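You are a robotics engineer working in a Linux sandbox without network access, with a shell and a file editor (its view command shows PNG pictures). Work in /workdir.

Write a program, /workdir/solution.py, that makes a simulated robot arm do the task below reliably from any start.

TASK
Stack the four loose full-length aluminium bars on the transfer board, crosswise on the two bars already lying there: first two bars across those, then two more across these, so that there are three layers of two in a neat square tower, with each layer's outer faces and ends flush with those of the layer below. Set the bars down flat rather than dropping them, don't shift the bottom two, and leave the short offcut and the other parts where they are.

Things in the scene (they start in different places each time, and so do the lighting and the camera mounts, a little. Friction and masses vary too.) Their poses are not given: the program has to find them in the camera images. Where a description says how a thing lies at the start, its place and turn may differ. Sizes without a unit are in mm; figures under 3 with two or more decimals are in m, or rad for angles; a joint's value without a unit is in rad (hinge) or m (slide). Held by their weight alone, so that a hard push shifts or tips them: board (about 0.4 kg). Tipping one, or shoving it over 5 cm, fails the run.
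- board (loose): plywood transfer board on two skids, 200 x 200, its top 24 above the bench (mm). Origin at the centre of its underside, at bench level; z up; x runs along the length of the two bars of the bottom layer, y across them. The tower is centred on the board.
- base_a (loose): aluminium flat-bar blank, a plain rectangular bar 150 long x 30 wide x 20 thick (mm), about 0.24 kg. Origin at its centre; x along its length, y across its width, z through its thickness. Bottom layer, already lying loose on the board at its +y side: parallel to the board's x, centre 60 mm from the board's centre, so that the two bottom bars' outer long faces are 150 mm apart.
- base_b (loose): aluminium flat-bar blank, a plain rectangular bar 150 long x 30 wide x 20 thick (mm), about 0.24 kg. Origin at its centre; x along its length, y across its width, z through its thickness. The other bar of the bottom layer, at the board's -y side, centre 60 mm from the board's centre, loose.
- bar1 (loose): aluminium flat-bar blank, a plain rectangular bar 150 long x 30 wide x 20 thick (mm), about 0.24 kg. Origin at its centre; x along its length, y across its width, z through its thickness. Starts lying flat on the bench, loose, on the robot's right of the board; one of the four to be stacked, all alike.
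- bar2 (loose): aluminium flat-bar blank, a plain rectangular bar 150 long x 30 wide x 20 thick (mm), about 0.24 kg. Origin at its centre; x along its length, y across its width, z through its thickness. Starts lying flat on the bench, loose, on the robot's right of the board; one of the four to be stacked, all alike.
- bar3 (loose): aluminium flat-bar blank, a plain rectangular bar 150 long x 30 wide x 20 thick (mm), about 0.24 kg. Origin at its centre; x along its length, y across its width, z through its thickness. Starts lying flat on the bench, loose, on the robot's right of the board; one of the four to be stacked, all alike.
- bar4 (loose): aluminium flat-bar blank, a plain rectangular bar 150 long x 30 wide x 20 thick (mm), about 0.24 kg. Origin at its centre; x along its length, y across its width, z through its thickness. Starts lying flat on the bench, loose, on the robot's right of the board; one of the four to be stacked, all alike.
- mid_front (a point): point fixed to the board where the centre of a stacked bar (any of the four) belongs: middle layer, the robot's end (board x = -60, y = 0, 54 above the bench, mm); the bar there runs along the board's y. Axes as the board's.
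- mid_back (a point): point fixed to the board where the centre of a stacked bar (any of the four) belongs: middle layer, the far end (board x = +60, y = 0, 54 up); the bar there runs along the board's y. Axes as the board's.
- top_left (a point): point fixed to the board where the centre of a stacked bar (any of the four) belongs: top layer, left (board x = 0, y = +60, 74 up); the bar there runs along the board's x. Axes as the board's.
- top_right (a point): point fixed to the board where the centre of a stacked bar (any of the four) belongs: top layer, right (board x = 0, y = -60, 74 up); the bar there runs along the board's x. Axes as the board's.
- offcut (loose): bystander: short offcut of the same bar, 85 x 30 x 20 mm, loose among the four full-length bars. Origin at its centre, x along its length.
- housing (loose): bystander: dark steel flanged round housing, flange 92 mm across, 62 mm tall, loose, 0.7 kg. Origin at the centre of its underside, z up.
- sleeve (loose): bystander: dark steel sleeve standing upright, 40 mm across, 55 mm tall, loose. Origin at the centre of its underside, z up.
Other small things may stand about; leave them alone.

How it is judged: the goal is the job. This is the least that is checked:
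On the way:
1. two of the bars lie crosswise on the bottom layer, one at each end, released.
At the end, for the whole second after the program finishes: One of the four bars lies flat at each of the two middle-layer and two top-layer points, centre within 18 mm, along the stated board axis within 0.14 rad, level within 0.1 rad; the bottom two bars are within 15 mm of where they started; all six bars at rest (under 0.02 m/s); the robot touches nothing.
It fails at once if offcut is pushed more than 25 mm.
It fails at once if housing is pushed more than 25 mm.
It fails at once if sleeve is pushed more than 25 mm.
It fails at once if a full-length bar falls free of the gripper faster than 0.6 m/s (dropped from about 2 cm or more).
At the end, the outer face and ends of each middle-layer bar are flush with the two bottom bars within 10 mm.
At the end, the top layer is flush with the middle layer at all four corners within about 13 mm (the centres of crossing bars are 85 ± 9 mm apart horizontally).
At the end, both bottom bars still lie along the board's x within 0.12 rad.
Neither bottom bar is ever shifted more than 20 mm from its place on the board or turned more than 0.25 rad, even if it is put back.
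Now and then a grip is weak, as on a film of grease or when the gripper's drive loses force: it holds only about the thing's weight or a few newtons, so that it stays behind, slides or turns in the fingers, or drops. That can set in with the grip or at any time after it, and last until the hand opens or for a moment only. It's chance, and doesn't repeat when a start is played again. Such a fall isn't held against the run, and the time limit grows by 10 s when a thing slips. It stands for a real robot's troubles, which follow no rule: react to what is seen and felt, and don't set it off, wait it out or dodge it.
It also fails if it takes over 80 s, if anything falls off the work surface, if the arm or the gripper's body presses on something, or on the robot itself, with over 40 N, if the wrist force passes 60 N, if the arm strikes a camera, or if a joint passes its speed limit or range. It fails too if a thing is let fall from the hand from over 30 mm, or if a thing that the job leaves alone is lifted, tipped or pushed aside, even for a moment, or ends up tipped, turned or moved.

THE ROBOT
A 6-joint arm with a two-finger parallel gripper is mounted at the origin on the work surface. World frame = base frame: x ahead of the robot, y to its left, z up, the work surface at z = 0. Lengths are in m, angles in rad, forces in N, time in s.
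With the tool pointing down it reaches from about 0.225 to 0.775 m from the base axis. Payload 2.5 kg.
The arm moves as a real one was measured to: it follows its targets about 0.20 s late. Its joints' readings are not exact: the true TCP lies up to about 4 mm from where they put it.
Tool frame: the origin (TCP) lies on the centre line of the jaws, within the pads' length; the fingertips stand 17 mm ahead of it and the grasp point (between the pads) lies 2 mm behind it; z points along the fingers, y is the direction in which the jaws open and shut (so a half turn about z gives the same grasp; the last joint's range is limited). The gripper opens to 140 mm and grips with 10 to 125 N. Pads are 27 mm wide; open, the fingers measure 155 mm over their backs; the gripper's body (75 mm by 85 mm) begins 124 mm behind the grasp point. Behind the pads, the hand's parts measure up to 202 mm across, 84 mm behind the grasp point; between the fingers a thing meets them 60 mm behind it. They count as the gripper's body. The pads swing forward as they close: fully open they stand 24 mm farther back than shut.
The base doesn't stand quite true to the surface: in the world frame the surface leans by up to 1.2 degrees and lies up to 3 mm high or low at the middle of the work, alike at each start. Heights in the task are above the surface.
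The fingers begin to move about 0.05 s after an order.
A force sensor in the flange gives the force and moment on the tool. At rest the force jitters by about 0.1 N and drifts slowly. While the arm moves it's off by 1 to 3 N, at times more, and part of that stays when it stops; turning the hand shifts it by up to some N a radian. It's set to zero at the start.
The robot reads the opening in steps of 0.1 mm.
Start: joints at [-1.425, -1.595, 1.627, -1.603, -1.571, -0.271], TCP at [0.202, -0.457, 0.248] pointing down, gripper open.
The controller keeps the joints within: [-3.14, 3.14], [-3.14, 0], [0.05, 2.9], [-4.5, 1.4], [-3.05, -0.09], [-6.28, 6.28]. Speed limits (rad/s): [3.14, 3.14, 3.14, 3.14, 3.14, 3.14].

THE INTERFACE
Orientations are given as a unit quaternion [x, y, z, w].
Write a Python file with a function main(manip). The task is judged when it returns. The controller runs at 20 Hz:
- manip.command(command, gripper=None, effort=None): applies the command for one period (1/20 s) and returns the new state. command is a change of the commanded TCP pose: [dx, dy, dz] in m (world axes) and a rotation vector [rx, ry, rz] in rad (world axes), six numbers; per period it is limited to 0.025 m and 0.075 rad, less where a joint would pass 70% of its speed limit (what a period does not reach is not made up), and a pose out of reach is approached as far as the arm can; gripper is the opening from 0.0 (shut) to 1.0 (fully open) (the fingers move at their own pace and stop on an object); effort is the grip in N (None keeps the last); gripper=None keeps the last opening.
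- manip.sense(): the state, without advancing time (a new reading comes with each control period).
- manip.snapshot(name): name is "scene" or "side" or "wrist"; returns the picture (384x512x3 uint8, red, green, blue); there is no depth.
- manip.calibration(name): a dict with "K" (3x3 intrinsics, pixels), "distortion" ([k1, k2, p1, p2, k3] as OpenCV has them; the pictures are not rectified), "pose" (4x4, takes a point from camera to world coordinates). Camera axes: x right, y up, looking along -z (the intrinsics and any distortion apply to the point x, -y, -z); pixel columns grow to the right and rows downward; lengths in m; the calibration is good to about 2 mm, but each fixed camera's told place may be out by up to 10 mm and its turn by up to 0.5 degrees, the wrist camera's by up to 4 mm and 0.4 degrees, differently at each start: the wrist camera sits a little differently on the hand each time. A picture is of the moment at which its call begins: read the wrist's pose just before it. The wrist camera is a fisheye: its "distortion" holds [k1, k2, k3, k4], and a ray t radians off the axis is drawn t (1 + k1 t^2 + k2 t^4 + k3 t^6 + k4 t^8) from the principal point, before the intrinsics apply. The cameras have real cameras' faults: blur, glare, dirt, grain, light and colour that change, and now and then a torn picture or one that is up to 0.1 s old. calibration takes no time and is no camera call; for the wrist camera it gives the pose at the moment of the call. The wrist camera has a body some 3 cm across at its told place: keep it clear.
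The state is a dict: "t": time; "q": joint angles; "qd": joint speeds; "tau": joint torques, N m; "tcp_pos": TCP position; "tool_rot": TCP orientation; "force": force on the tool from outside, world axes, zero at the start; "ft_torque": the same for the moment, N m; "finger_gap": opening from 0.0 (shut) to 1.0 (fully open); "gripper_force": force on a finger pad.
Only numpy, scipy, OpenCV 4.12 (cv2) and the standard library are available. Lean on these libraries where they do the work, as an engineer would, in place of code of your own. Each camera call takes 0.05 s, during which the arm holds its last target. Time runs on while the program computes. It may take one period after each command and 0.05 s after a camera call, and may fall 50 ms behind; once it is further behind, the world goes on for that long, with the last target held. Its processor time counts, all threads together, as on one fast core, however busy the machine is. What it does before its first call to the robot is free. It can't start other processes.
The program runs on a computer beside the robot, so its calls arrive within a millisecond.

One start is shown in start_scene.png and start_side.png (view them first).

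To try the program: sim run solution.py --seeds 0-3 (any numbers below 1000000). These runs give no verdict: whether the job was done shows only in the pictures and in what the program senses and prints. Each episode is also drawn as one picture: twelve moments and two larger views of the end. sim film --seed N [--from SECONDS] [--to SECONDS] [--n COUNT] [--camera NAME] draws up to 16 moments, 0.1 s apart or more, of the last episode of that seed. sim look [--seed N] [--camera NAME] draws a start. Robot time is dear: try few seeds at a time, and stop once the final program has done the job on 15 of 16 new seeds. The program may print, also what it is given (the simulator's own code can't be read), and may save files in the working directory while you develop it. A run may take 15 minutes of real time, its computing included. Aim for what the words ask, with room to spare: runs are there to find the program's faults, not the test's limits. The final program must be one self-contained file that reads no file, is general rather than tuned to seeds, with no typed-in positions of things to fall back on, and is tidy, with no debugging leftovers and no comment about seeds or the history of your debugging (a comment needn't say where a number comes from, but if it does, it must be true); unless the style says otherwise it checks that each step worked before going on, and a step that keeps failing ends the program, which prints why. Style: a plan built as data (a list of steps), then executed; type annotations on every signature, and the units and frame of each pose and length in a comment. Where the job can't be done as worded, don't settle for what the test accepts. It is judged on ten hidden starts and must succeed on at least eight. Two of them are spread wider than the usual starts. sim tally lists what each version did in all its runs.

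View /workdir/start_scene.png

View /workdir/start_side.png

```bash
cd /workdir; ls -la; sim --help; sim run --help; sim look --help; sim film --help; nproc; python3 -V
```

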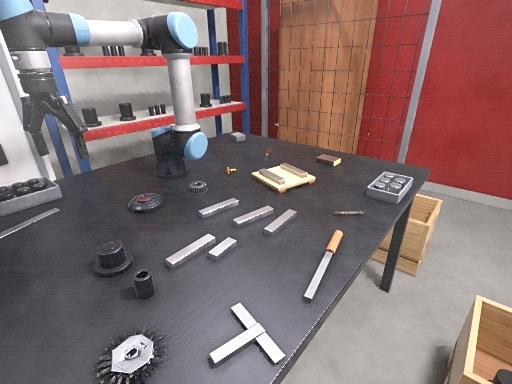

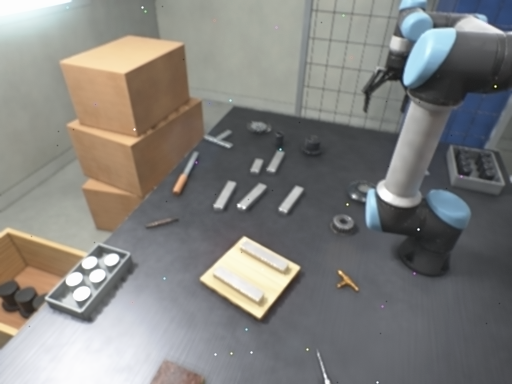

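```text
total 552
drwxr-xr-x  3 agent agent   4096 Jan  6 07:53 .
drwxr-xr-x 23 root  root    4096 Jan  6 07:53 ..
drwxr-xr-x  2 agent agent   4096 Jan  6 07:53 pics
-rw-r--r--  1 agent agent 328646 Jan  1  1970 start_scene.png
-rw-r--r--  1 agent agent 219030 Jan  1  1970 start_side.png
usage: sim [-h] {run,look,film,tally} ...

positional arguments:
  {run,look,film,tally}

options:
  -h, --help            show this help message and exit
usage: sim run [-h] [--seeds SEEDS] [--film] program

positional arguments:
  program

options:
  -h, --help     show this help message and exit
  --seeds SEEDS
  --film
usage: sim look [-h] [--seed SEED] [--camera CAMERA]

options:
  -h, --help       show this help message and exit
  --seed SEED
  --camera CAMERA
usage: sim film [-h] [--seed SEED] [--from START] [--to STOP] [--n N]
                [--camera CAMERA]

options:
  -h, --help       show this help message and exit
  --seed SEED
  --from START
  --to STOP
  --n N
  --camera CAMERA
4
Python 3.13.15
```

```bash
cd /workdir; for s in 1 2 3; do sim look --seed $s; done; sim look --seed 1 --camera wrist; ls -la pics; python3 -c "import cv2,scipy,numpy;print(cv2.__version__,scipy.__version__,numpy.__version__)"; python3 -c "import matplotlib"
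```

```text
picture: /workdir/pics/look_1.png
picture: /workdir/pics/look_2.png
picture: /workdir/pics/look_3.png
picture: /workdir/pics/look_4.png
total 1024
drwxr-xr-x 2 agent agent   4096 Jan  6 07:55 .
drwxr-xr-x 3 agent agent   4096 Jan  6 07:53 ..
-rw-r--r-- 1 agent agent 275976 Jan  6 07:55 look_1.png
-rw-r--r-- 1 agent agent 256224 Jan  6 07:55 look_2.png
-rw-r--r-- 1 agent agent 262879 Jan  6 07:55 look_3.png
-rw-r--r-- 1 agent agent 235214 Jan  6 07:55 look_4.png
4.12.0 1.16.1 2.3.5
Traceback (most recent call last):
  File "<string>", line 1, in <module>
    import matplotlib
ModuleNotFoundError: No module named 'matplotlib'
```

```bash
cd /workdir; python3 -c "
import cv2,numpy as np
a=[cv2.imread(f'pics/look_{i}.png') for i in (1,2,3,4)]
print([x.shape for x in a])
cv2.imwrite('m.png',np.vstack([np.hstack(a[:2]),np.hstack(a[2:])]))"
```

View /workdir/m.png

```text
[(384, 512, 3), (384, 512, 3), (384, 512, 3), (384, 512, 3)]
```

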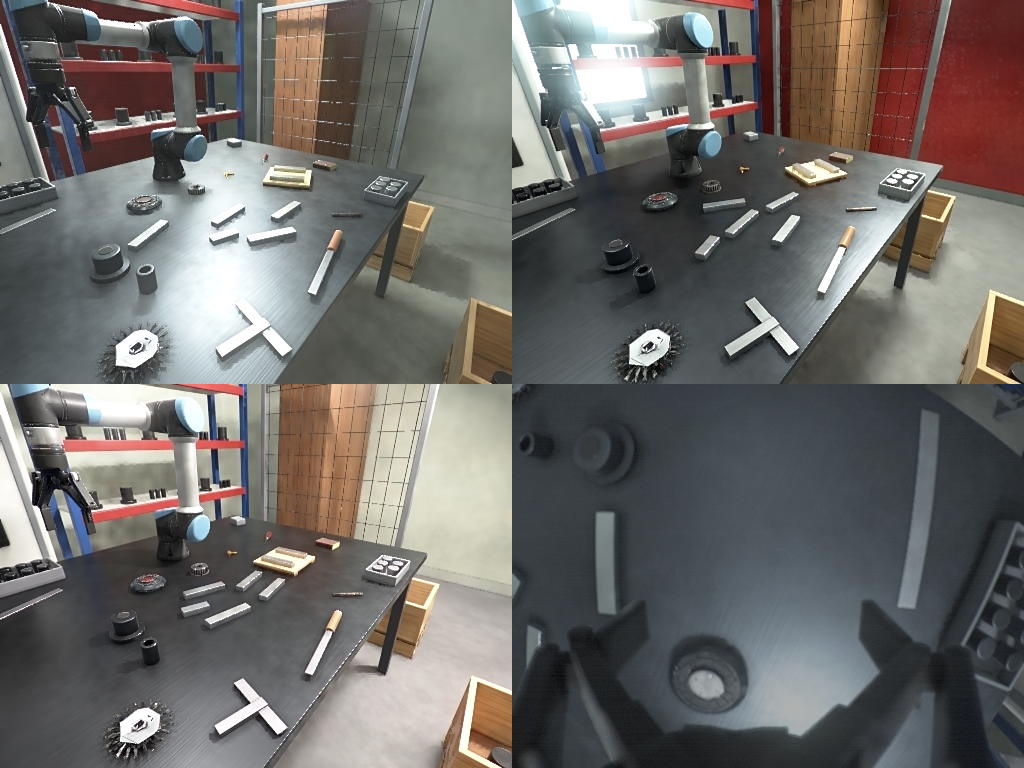

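```bash
cd /workdir; mkdir -p data; cat > probe0.py <<'E'
import numpy as np, pickle, cv2
from scipy.spatial.transform import Rotation as R
np.set_printoptions(precision=4,suppress=True)
def main(m):
    s=m.sense(); print(s)
    for n in ("scene","side","wrist"):
        print(n,m.calibration(n))
    T=np.eye(4);T[:3,:3]=R.from_quat(s['tool_rot']).as_matrix();T[:3,3]=s['tcp_pos']
    print(T); print(np.linalg.inv(T)@np.array(m.calibration('wrist')['pose']))
    for i in range(25):
        s=m.command([0]*6,gripper=0.0); print(s['t'],s['finger_gap'],s['gripper_force'])
E
sim run probe0.py --seeds 1
```

```text
seed 1: ran (2.55 s)
  peaks (forces smoothed over 0.04 s; joint_speed as a share of its limit): {'wrist_N': 0.31, 'joint_speed': 0.0}
  printed:
    {'t': 0.0, 'q': array([-1.4253, -1.5945,  1.6272, -1.6035, -1.5708, -0.2713]), 'qd': array([-0.0009,  0.0003, -0.0027,  0.0011,  0.002 ,  0.002 ]), 'tau': array([ -0.0443, -21.9038, -23.7324,  -2.6894,   0.0408,   0.0217]), 'tcp_pos': array([ 0.2024, -0.4572,  0.2482]), 'tool_rot': array([ 0.8381, -0.5455, -0.    ,  0.    ]), 'force': array([0., 0., 0.]), 'ft_torque': array([0.0117, 0.0078, 0.0044]), 'gripper_force': 0.0, 'finger_gap': 1.0004285714285712}
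    scene {'K': array([[278.9333,   0.    , 255.7667],
           [  0.    , 278.9333, 191.7667],
           [  0.    ,   0.    ,   1.    ]]), 'distortion': array([0., 0., 0., 0., 0.]), 'pose': array([[ 0.7822, -0.2477,  0.5716,  1.108 ],
           [ 0.6229,  0.2945, -0.7247, -0.7325],
           [ 0.0112,  0.923 ,  0.3847,  0.4484],
           [ 0.    ,  0.    ,  0.    ,  1.    ]])}
    side {'K': array([[348.8213,   0.    , 255.5   ],
           [  0.    , 348.8213, 191.5   ],
           [  0.    ,   0.    ,   1.    ]]), 'distortion': array([-0.05,  0.06,  0.  ,  0.  ,  0.  ]), 'pose': array([[-0.9532,  0.179 , -0.2436,  0.2584],
           [-0.302 , -0.5966,  0.7435,  0.8558],
           [-0.0122,  0.7823,  0.6228,  0.8053],
           [ 0.    ,  0.    ,  0.    ,  1.    ]])}
    wrist {'K': array([[335.44,   0.  , 255.5 ],
           [  0.  , 335.2 , 191.5 ],
           [  0.  ,   0.  ,   1.  ]]), 'distortion': array([-0.012,  0.   ,  0.   ,  0.   ]), 'pose': array([[-0.9154,  0.3931,  0.0866,  0.2239],
           [-0.4025, -0.8938, -0.1978, -0.526 ],
           [-0.0004, -0.2159,  0.9764,  0.4538],
           [ 0.    ,  0.    ,  0.    ,  1.    ]])}
    [[ 0.4048 -0.9144 -0.      0.2024]
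     [-0.9144 -0.4048 -0.     -0.4572]
     [ 0.      0.     -1.      0.2482]
     [ 0.      0.      0.      1.    ]]
    [[-0.0025  0.9764  0.2159  0.0716]
     [ 1.      0.0024  0.0009  0.0082]
     [ 0.0004  0.2159 -0.9764 -0.2056]
     [ 0.      0.      0.      1.    ]]
    0.05 1.0004285714285712 0.0
    0.1 0.9291214285714284 0.0
    0.15 0.8407857142857141 0.0
    0.2 0.7513857142857142 0.0
    0.25 0.6619857142857142 0.0
    0.3 0.5725857142857143 0.0
    0.35 0.4831857142857142 0.0
    0.4 0.39378571428571424 0.0
    0.45 0.30438571428571426 0.0
    0.5 0.21498571428571425 0.0
    0.55 0.12558571428571427 0.0
    0.6 0.03725 0.0
    0.65 0.001064285714285714 0.0
    0.7 0.0 0.0
    0.75 0.0 0.0
    0.8 0.0 0.0
    0.85 0.0 0.0
    0.9 0.0 0.0
    0.95 0.0 0.0
    1.0 0.0 0.0
    1.05 0.0 0.0
    1.1 0.0 0.0
    1.15 0.0 0.0
    1.2 0.0 0.0
    1.25 0.0 0.0
seed 1 drawn, picture: /workdir/pics/film_1_1.png
1 run
```

```bash
cd /workdir; cat > probe1.py <<'E'
import numpy as np, pickle, cv2, time
from scipy.spatial.transform import Rotation as R
np.set_printoptions(precision=4,suppress=True)
def down(yaw): return R.from_euler('z',yaw)*R.from_euler('x',np.pi)
def main(m):
    s=m.sense(); P=[np.array(s['tcp_pos']),R.from_quat(s['tool_rot'])]
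    rec=[];log=[]
    def snap(n):
        s=m.sense();c=m.calibration(n);im=m.snapshot(n);rec.append((n,s,c,im))
    def go(p,yaw,g=None):
        p=np.array(p);d=p-P[0];r=(down(yaw)*P[1].inv()).as_rotvec()
        n=int(max(np.linalg.norm(d)/0.022,np.linalg.norm(r)/0.07)*1.5)+3
        u=np.linspace(0,1,n+1);u=3*u*u-2*u**3
        for k in np.diff(u):
            s=m.command(np.r_[d*k,r*k],gripper=g);log.append(s)
        P[0]=p;P[1]=down(yaw)
        for i in range(9):
            s=m.command([0]*6);log.append(s)
        print(s['t'],s['tcp_pos']-p,s['force'],s['q'])
    snap('scene');snap('side');snap('wrist')
    go([0.42,-0.25,0.28],-0.5);snap('wrist');snap('wrist')
    go([0.45,0.1,0.28],0);snap('wrist')
    go([0.5,0.15,0.14],1.2);snap('wrist')
    go([0.5,-0.2,0.12],-1.2,0.45);snap('wrist');snap('scene');snap('side')
    pickle.dump((rec,log),open('data/p1_%d.pkl'%int(abs(rec[0][2]['pose'][0][3])*1e5),'wb'))
E
sim run probe1.py --seeds 0-5; ls -lat data
```

```text
seed 0: ran (10.15 s)
  peaks (forces smoothed over 0.04 s; joint_speed as a share of its limit): {'wrist_N': 1.31, 'joint_speed': 0.36}
  printed:
    1.75 [-0.0003 -0.0003 -0.    ] [-5.349  -0.6751 -0.6117] [-0.8155 -1.6216  1.5721 -1.5214 -1.5708 -0.3146]
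    3.6 [-0.     -0.0004 -0.    ] [-9.1656 -3.5897 -0.3239] [-0.0771 -1.6897  1.6339 -1.515  -1.5708 -0.0766]
    5.5 [-0.0001 -0.      0.0001] [ -9.0042 -13.3149   0.0023] [ 0.0318 -1.4972  1.8079 -1.8815 -1.5708 -1.167 ]
    8.7 [-0.      0.0001  0.    ] [ 0.3215  0.4345 -0.0642] [-0.6318 -1.4422  1.8009 -1.9295 -1.5708  0.5675]
seed 1: ran (10.15 s)
  peaks (forces smoothed over 0.04 s; joint_speed as a share of its limit): {'wrist_N': 1.31, 'joint_speed': 0.36}
  printed:
    1.75 [-0.0003 -0.0003 -0.    ] [1.8684 2.9037 0.0025] [-0.8155 -1.6216  1.5721 -1.5214 -1.5708 -0.3146]
    3.6 [-0.     -0.0004 -0.    ] [ 2.5654  5.9225 -0.4488] [-0.0771 -1.6897  1.6339 -1.515  -1.5708 -0.0766]
    5.5 [-0.0001 -0.      0.0001] [-2.7285  9.9864  0.5166] [ 0.0318 -1.4972  1.8079 -1.8815 -1.5708 -1.167 ]
    8.7 [-0.      0.0001 -0.    ] [-0.3513  0.4866  0.0642] [-0.6318 -1.4422  1.8009 -1.9295 -1.5708  0.5674]
seed 2: ran (10.15 s)
  peaks (forces smoothed over 0.04 s; joint_speed as a share of its limit): {'wrist_N': 1.31, 'joint_speed': 0.36}
  printed:
    1.75 [-0.0003 -0.0003 -0.    ] [-0.2635  0.7108 -0.2683] [-0.8155 -1.6216  1.5721 -1.5214 -1.5708 -0.3146]
    3.6 [-0.     -0.0004 -0.    ] [-0.1062  1.4849  0.4132] [-0.0771 -1.6897  1.6339 -1.515  -1.5708 -0.0767]
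    5.5 [-0.0001 -0.0001  0.0001] [-3.0323  2.6086  0.405 ] [ 0.0318 -1.4972  1.8079 -1.8815 -1.5708 -1.167 ]
    8.7 [-0.      0.0001 -0.    ] [ 0.0834 -0.1409 -0.0591] [-0.6318 -1.4422  1.8009 -1.9295 -1.5708  0.5674]
seed 3: ran (10.15 s)
  peaks (forces smoothed over 0.04 s; joint_speed as a share of its limit): {'wrist_N': 1.31, 'joint_speed': 0.36}
  printed:
    1.75 [-0.0003 -0.0003 -0.    ] [-1.4815 -0.1792 -0.1667] [-0.8155 -1.6216  1.5721 -1.5214 -1.5708 -0.3146]
    3.6 [-0.     -0.0004 -0.    ] [-2.0813 -0.1769 -0.3269] [-0.0771 -1.6897  1.6339 -1.515  -1.5708 -0.0767]
    5.5 [-0.0001 -0.      0.0001] [-2.9896 -1.7048 -0.1955] [ 0.0318 -1.4972  1.8079 -1.8815 -1.5708 -1.167 ]
    8.7 [-0.      0.0001 -0.    ] [-0.0896  0.3661 -0.6438] [-0.6318 -1.4422  1.8009 -1.9295 -1.5708  0.5674]
seed 4: ran (10.15 s)
  peaks (forces smoothed over 0.04 s; joint_speed as a share of its limit): {'wrist_N': 1.31, 'joint_speed': 0.36}
  printed:
    1.75 [-0.0003 -0.0003 -0.0001] [ 2.3921 -2.1593 -0.2338] [-0.8155 -1.6216  1.5722 -1.5214 -1.5708 -0.3146]
    3.6 [-0.     -0.0004 -0.    ] [ 5.036  -1.8545  0.0008] [-0.0771 -1.6897  1.6339 -1.515  -1.5708 -0.0766]
    5.5 [-0.0001 -0.      0.0001] [7.7567 1.6511 0.5317] [ 0.0318 -1.4972  1.8079 -1.8815 -1.5708 -1.167 ]
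    8.7 [-0.      0.0001 -0.    ] [ 0.3853  0.6075 -0.2741] [-0.6318 -1.4422  1.8009 -1.9295 -1.5708  0.5674]
seed 5: ran (10.15 s)
  peaks (forces smoothed over 0.04 s; joint_speed as a share of its limit): {'wrist_N': 1.31, 'joint_speed': 0.36}
  printed:
    1.75 [-0.0003 -0.0003 -0.    ] [-1.9068 -1.7906  0.1797] [-0.8155 -1.6216  1.5721 -1.5214 -1.5708 -0.3146]
    3.6 [-0.     -0.0004 -0.    ] [-2.3052 -3.3774 -0.3055] [-0.0771 -1.6897  1.6339 -1.515  -1.5708 -0.0766]
    5.5 [-0.0001 -0.      0.0001] [-0.0411 -6.5347  0.1053] [ 0.0318 -1.4972  1.8079 -1.8815 -1.5708 -1.167 ]
    8.7 [-0.      0.0001 -0.    ] [0.7396 0.4176 0.1291] [-0.6318 -1.4422  1.8009 -1.9295 -1.5708  0.5675]
seed 0 drawn, picture: /workdir/pics/film_7_0.png
seed 1 drawn, picture: /workdir/pics/film_7_1.png
seed 2 drawn, picture: /workdir/pics/film_7_2.png
seed 3 drawn, picture: /workdir/pics/film_7_3.png
seed 4 drawn, picture: /workdir/pics/film_7_4.png
seed 5 drawn, picture: /workdir/pics/film_7_5.png
6 run
total 35144
-rw-r--r-- 1 agent agent 5992532 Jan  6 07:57 p1_111187.pkl
drwxr-xr-x 2 agent agent    4096 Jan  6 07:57 .
-rw-r--r-- 1 agent agent 5992532 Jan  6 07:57 p1_111934.pkl
-rw-r--r-- 1 agent agent 5992532 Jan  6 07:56 p1_110796.pkl
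-rw-r--r-- 1 agent agent 5992532 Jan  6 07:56 p1_110374.pkl
-rw-r--r-- 1 agent agent 5992532 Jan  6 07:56 p1_112217.pkl
-rw-r--r-- 1 agent agent 5992532 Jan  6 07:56 p1_112164.pkl
drwxr-xr-x 4 agent agent    4096 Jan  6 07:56 ..
```

```bash
cd /workdir; python3 -c "
import cv2,numpy as np,pickle,glob,os
fs=sorted(glob.glob('data/p1_*'),key=os.path.getmtime)
for i,f in enumerate(fs): os.rename(f,f'data/a{i}.pkl')
for j in range(2):
  rows=[]
  for i in range(3*j,3*j+3):
    rec,log=pickle.load(open(f'data/a{i}.pkl','rb'))
    rows.append(np.hstack([rec[k][3] for k in (3,5,6,7)]))
  cv2.imwrite(f'm{j}.png',np.vstack(rows)[...,::-1])
"
```

View /workdir/m0.png

View /workdir/m1.png

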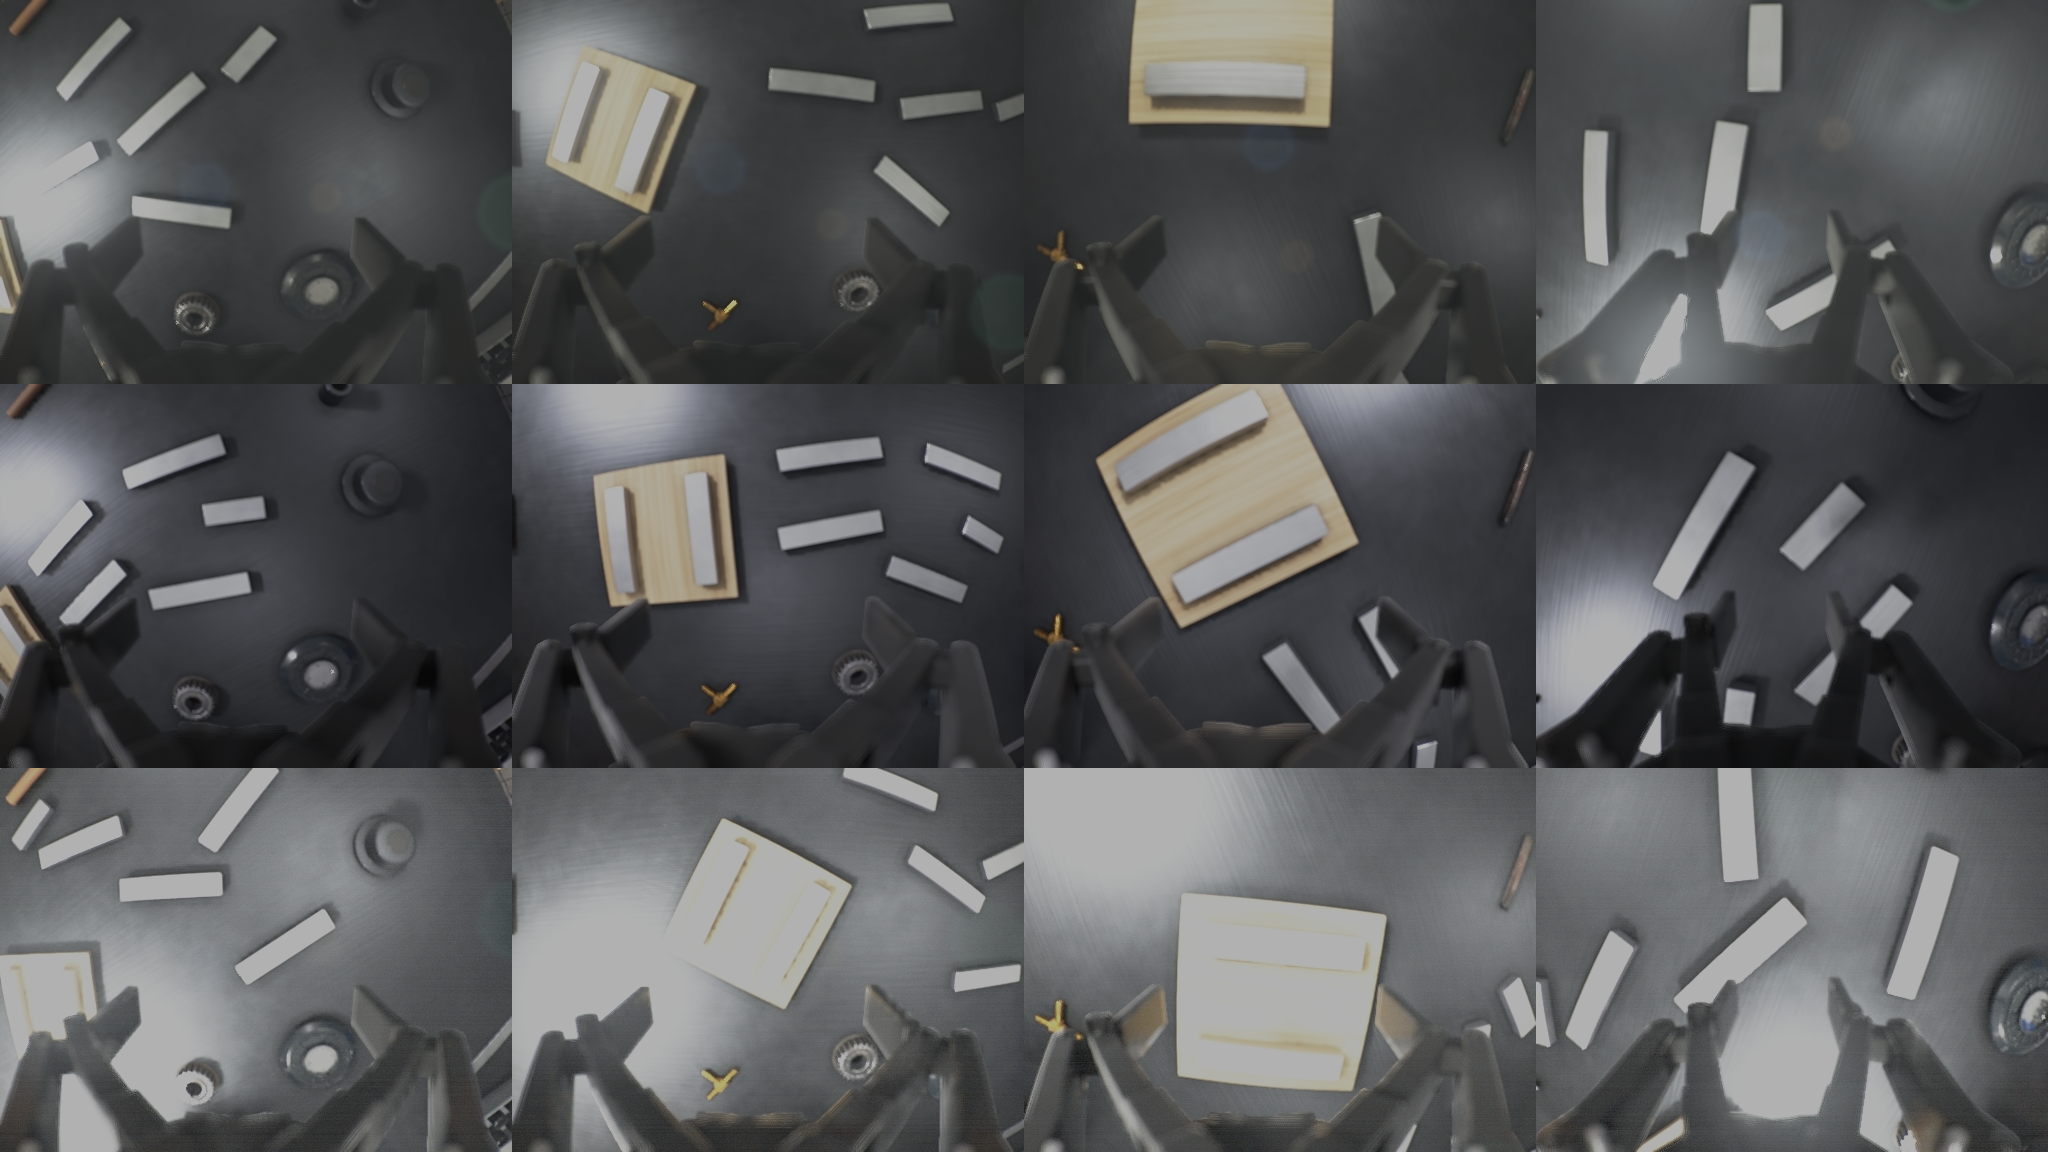

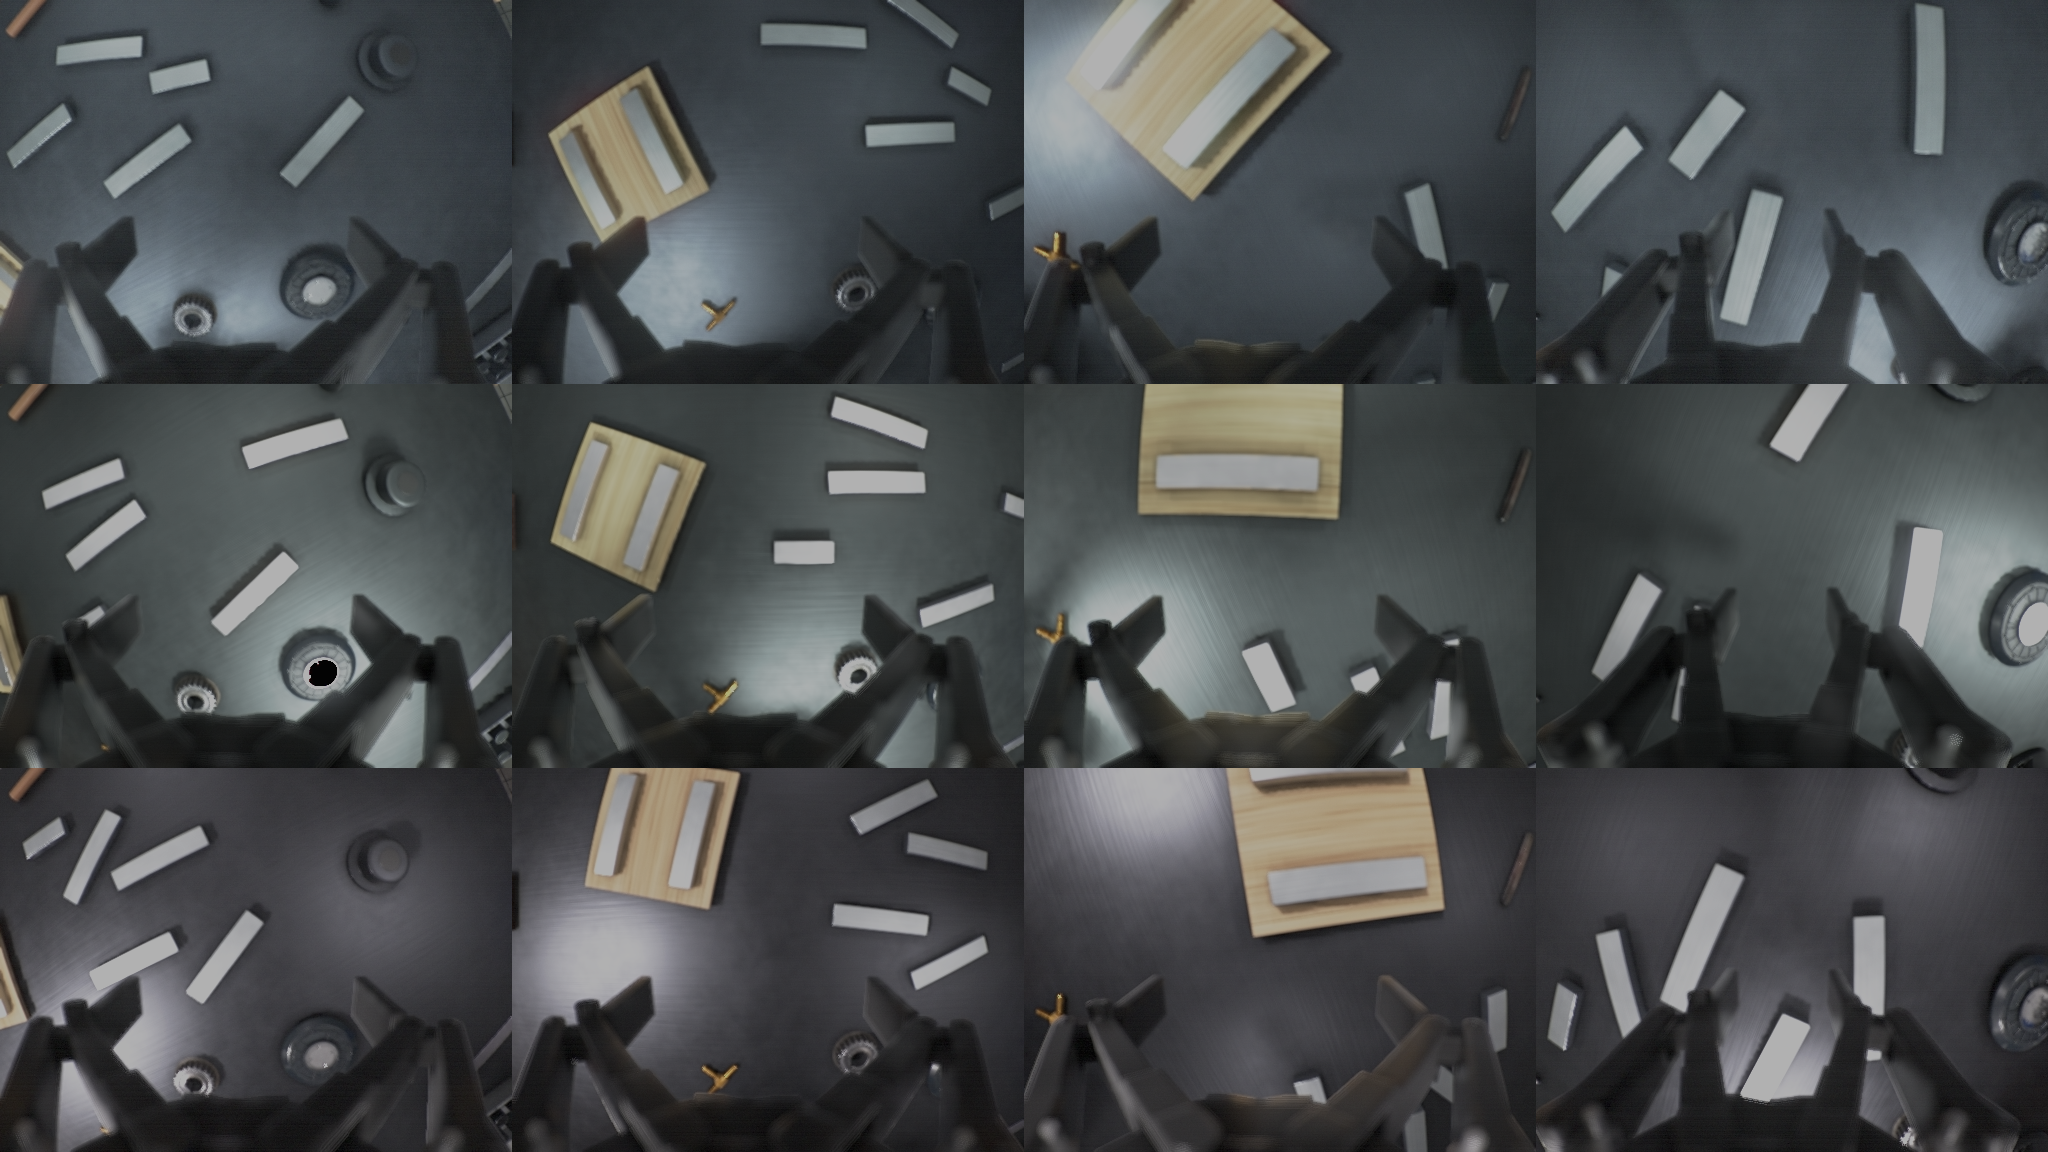

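```bash
cd /workdir; cat > t1.py <<'E'
import cv2,numpy as np,pickle
np.set_printoptions(precision=4,suppress=True,linewidth=200)
rec,log=pickle.load(open('data/a0.pkl','rb'))
n=int(max(np.linalg.norm([0.218,0.207,.03])/0.022,0.65/0.07)*1.5)+3
u=np.linspace(0,1,n+1);u=3*u*u-2*u**3
for i in range(n+9): print(i,log[i]['t'],round(u[min(i+1,n)],4),round((log[i]['tcp_pos'][0]-0.2024)/(0.42-0.2024),4),log[i]['force'],log[i]['ft_torque'])
def ortho(c,im,z=0.02):
    xs=np.arange(0.9,0.1,-0.002);ys=np.arange(0.5,-0.7,-0.002)
    X,Y=np.meshgrid(xs,ys,indexing='ij');P=np.stack([X,Y,0*X+z],-1).reshape(-1,3)
    T=c['pose'];p=(P-T[:3,3])@T[:3,:3]*[1,-1,-1]
    uv=cv2.fisheye.projectPoints(p[None],np.zeros(3),np.zeros(3),c['K'],c['distortion'])[0].reshape(*X.shape,2).astype('f4')
    return cv2.remap(im,uv,None,cv2.INTER_LINEAR)
out=[]
for i in range(6):
    rec,log=pickle.load(open(f'data/a{i}.pkl','rb'))
    o=np.max([ortho(rec[k][2],rec[k][3]) for k in (3,5)],0)
    for x in range(0,400,50): o[x,::4]=255
    for y in range(0,600,50): o[::4,y]=255
    out.append(o)
    print(rec[3][3].max((0,1)), np.abs(rec[3][3].astype(float)-rec[4][3]).mean())
cv2.imwrite('m.png',np.vstack([np.hstack(out[:3]),np.hstack(out[3:])])[...,::-1])
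E
python3 t1.py
```

View /workdir/m.png

```text
0 0.2 0.0055 0.0001 [-0.1276 -0.1651 -0.1805] [-0.0028  0.0158 -0.0159]
1 0.25 0.0214 0.0007 [-0.0836 -0.4813  0.1274] [-0.0387  0.0354  0.0118]
2 0.3 0.0466 0.0032 [-0.7003 -0.5961 -0.2689] [-0.0715  0.0597  0.0021]
3 0.35 0.0802 0.0102 [-1.2333 -1.2978 -0.3833] [-0.0889  0.0937  0.0039]
4 0.4 0.1212 0.0234 [-1.4344 -1.1015 -0.5636] [-0.115   0.1025  0.0113]
5 0.45 0.1687 0.0436 [-0.8713 -1.4529 -0.7681] [-0.1217  0.1165 -0.0088]
6 0.5 0.2215 0.0712 [-1.1063 -1.5812 -0.3051] [-0.1093  0.1113  0.0104]
7 0.55 0.2788 0.1059 [-0.7195 -0.3489  0.3173] [-0.0993  0.102  -0.0155]
8 0.6 0.3395 0.1472 [-1.5646 -0.6271 -0.4077] [-0.0904  0.0908 -0.0052]
9 0.65 0.4027 0.1945 [-1.7358  0.2705  0.1001] [-0.0845  0.0769 -0.0028]
10 0.7 0.4674 0.2467 [ 0.5122 -0.1006  0.3471] [-0.0558  0.0729  0.0005]
11 0.75 0.5326 0.303 [-0.0315 -0.9609 -0.5858] [-0.0517  0.0337 -0.0031]
12 0.8 0.5973 0.3624 [-0.7787 -0.2721  1.5278] [-0.0447  0.0329 -0.0052]
13 0.85 0.6605 0.4239 [-0.0929 -0.046   0.0562] [-0.024   0.0178 -0.0141]
14 0.9 0.7212 0.4865 [ 0.5981 -1.0369  0.3404] [-0.018  -0.0018 -0.0051]
15 0.95 0.7785 0.5493 [-0.1261  0.4344  0.3386] [ 0.0079 -0.0039 -0.0104]
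16 1.0 0.8313 0.6111 [0.1809 1.2269 1.0598] [ 0.0186 -0.0315  0.0012]
17 1.05 0.8788 0.6712 [0.4628 0.1657 0.2886] [ 0.0305 -0.0411 -0.0025]
18 1.1 0.9198 0.7285 [0.6272 0.5571 0.4014] [ 0.0541 -0.0576  0.0001]
19 1.15 0.9534 0.782 [0.255  0.3302 1.3988] [ 0.0605 -0.0745 -0.0064]
20 1.2 0.9786 0.8309 [-0.3518  1.137  -0.1584] [ 0.0717 -0.0929  0.005 ]
21 1.25 0.9945 0.8741 [ 0.6721  0.9835 -0.5833] [ 0.0938 -0.1158 -0.0081]
22 1.3 1.0 0.9108 [ 0.9238  0.4109 -0.2305] [ 0.0959 -0.1315  0.0074]
23 1.35 1.0 0.94 [ 0.1291  1.4972 -0.8549] [ 0.113  -0.1353 -0.0041]
24 1.4 1.0 0.9613 [ 1.3357  1.0829 -0.8102] [ 0.1096 -0.1016  0.003 ]
25 1.45 1.0 0.9756 [ 0.6267  1.4642 -0.6088] [ 0.0645 -0.0839  0.0059]
26 1.5 1.0 0.9849 [ 0.6594  0.7962 -0.4912] [ 0.0394 -0.0584 -0.0191]
27 1.55 1.0 0.9907 [ 0.389   1.1459 -0.1374] [ 0.0251 -0.0341 -0.0057]
28 1.6 1.0 0.9944 [ 0.1466  1.1674 -0.016 ] [ 0.0003 -0.0389 -0.0215]
29 1.65 1.0 0.9965 [-0.0764  0.7789  0.0373] [ 0.0189 -0.02   -0.0239]
30 1.7 1.0 0.9979 [-0.2524  0.7129 -0.0075] [ 0.0099 -0.0049  0.0015]
31 1.75 1.0 0.9987 [-0.2635  0.7108 -0.2683] [-0.0045 -0.0163 -0.0153]
[177 177 177] 0.3337537977430556
[177 177 177] 0.3159264458550347
[177 177 177] 4.69425286187066
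[177 177 177] 2.057951185438368
[177 177 177] 0.6447787814670138
[177 177 177] 1.3811459011501737
```

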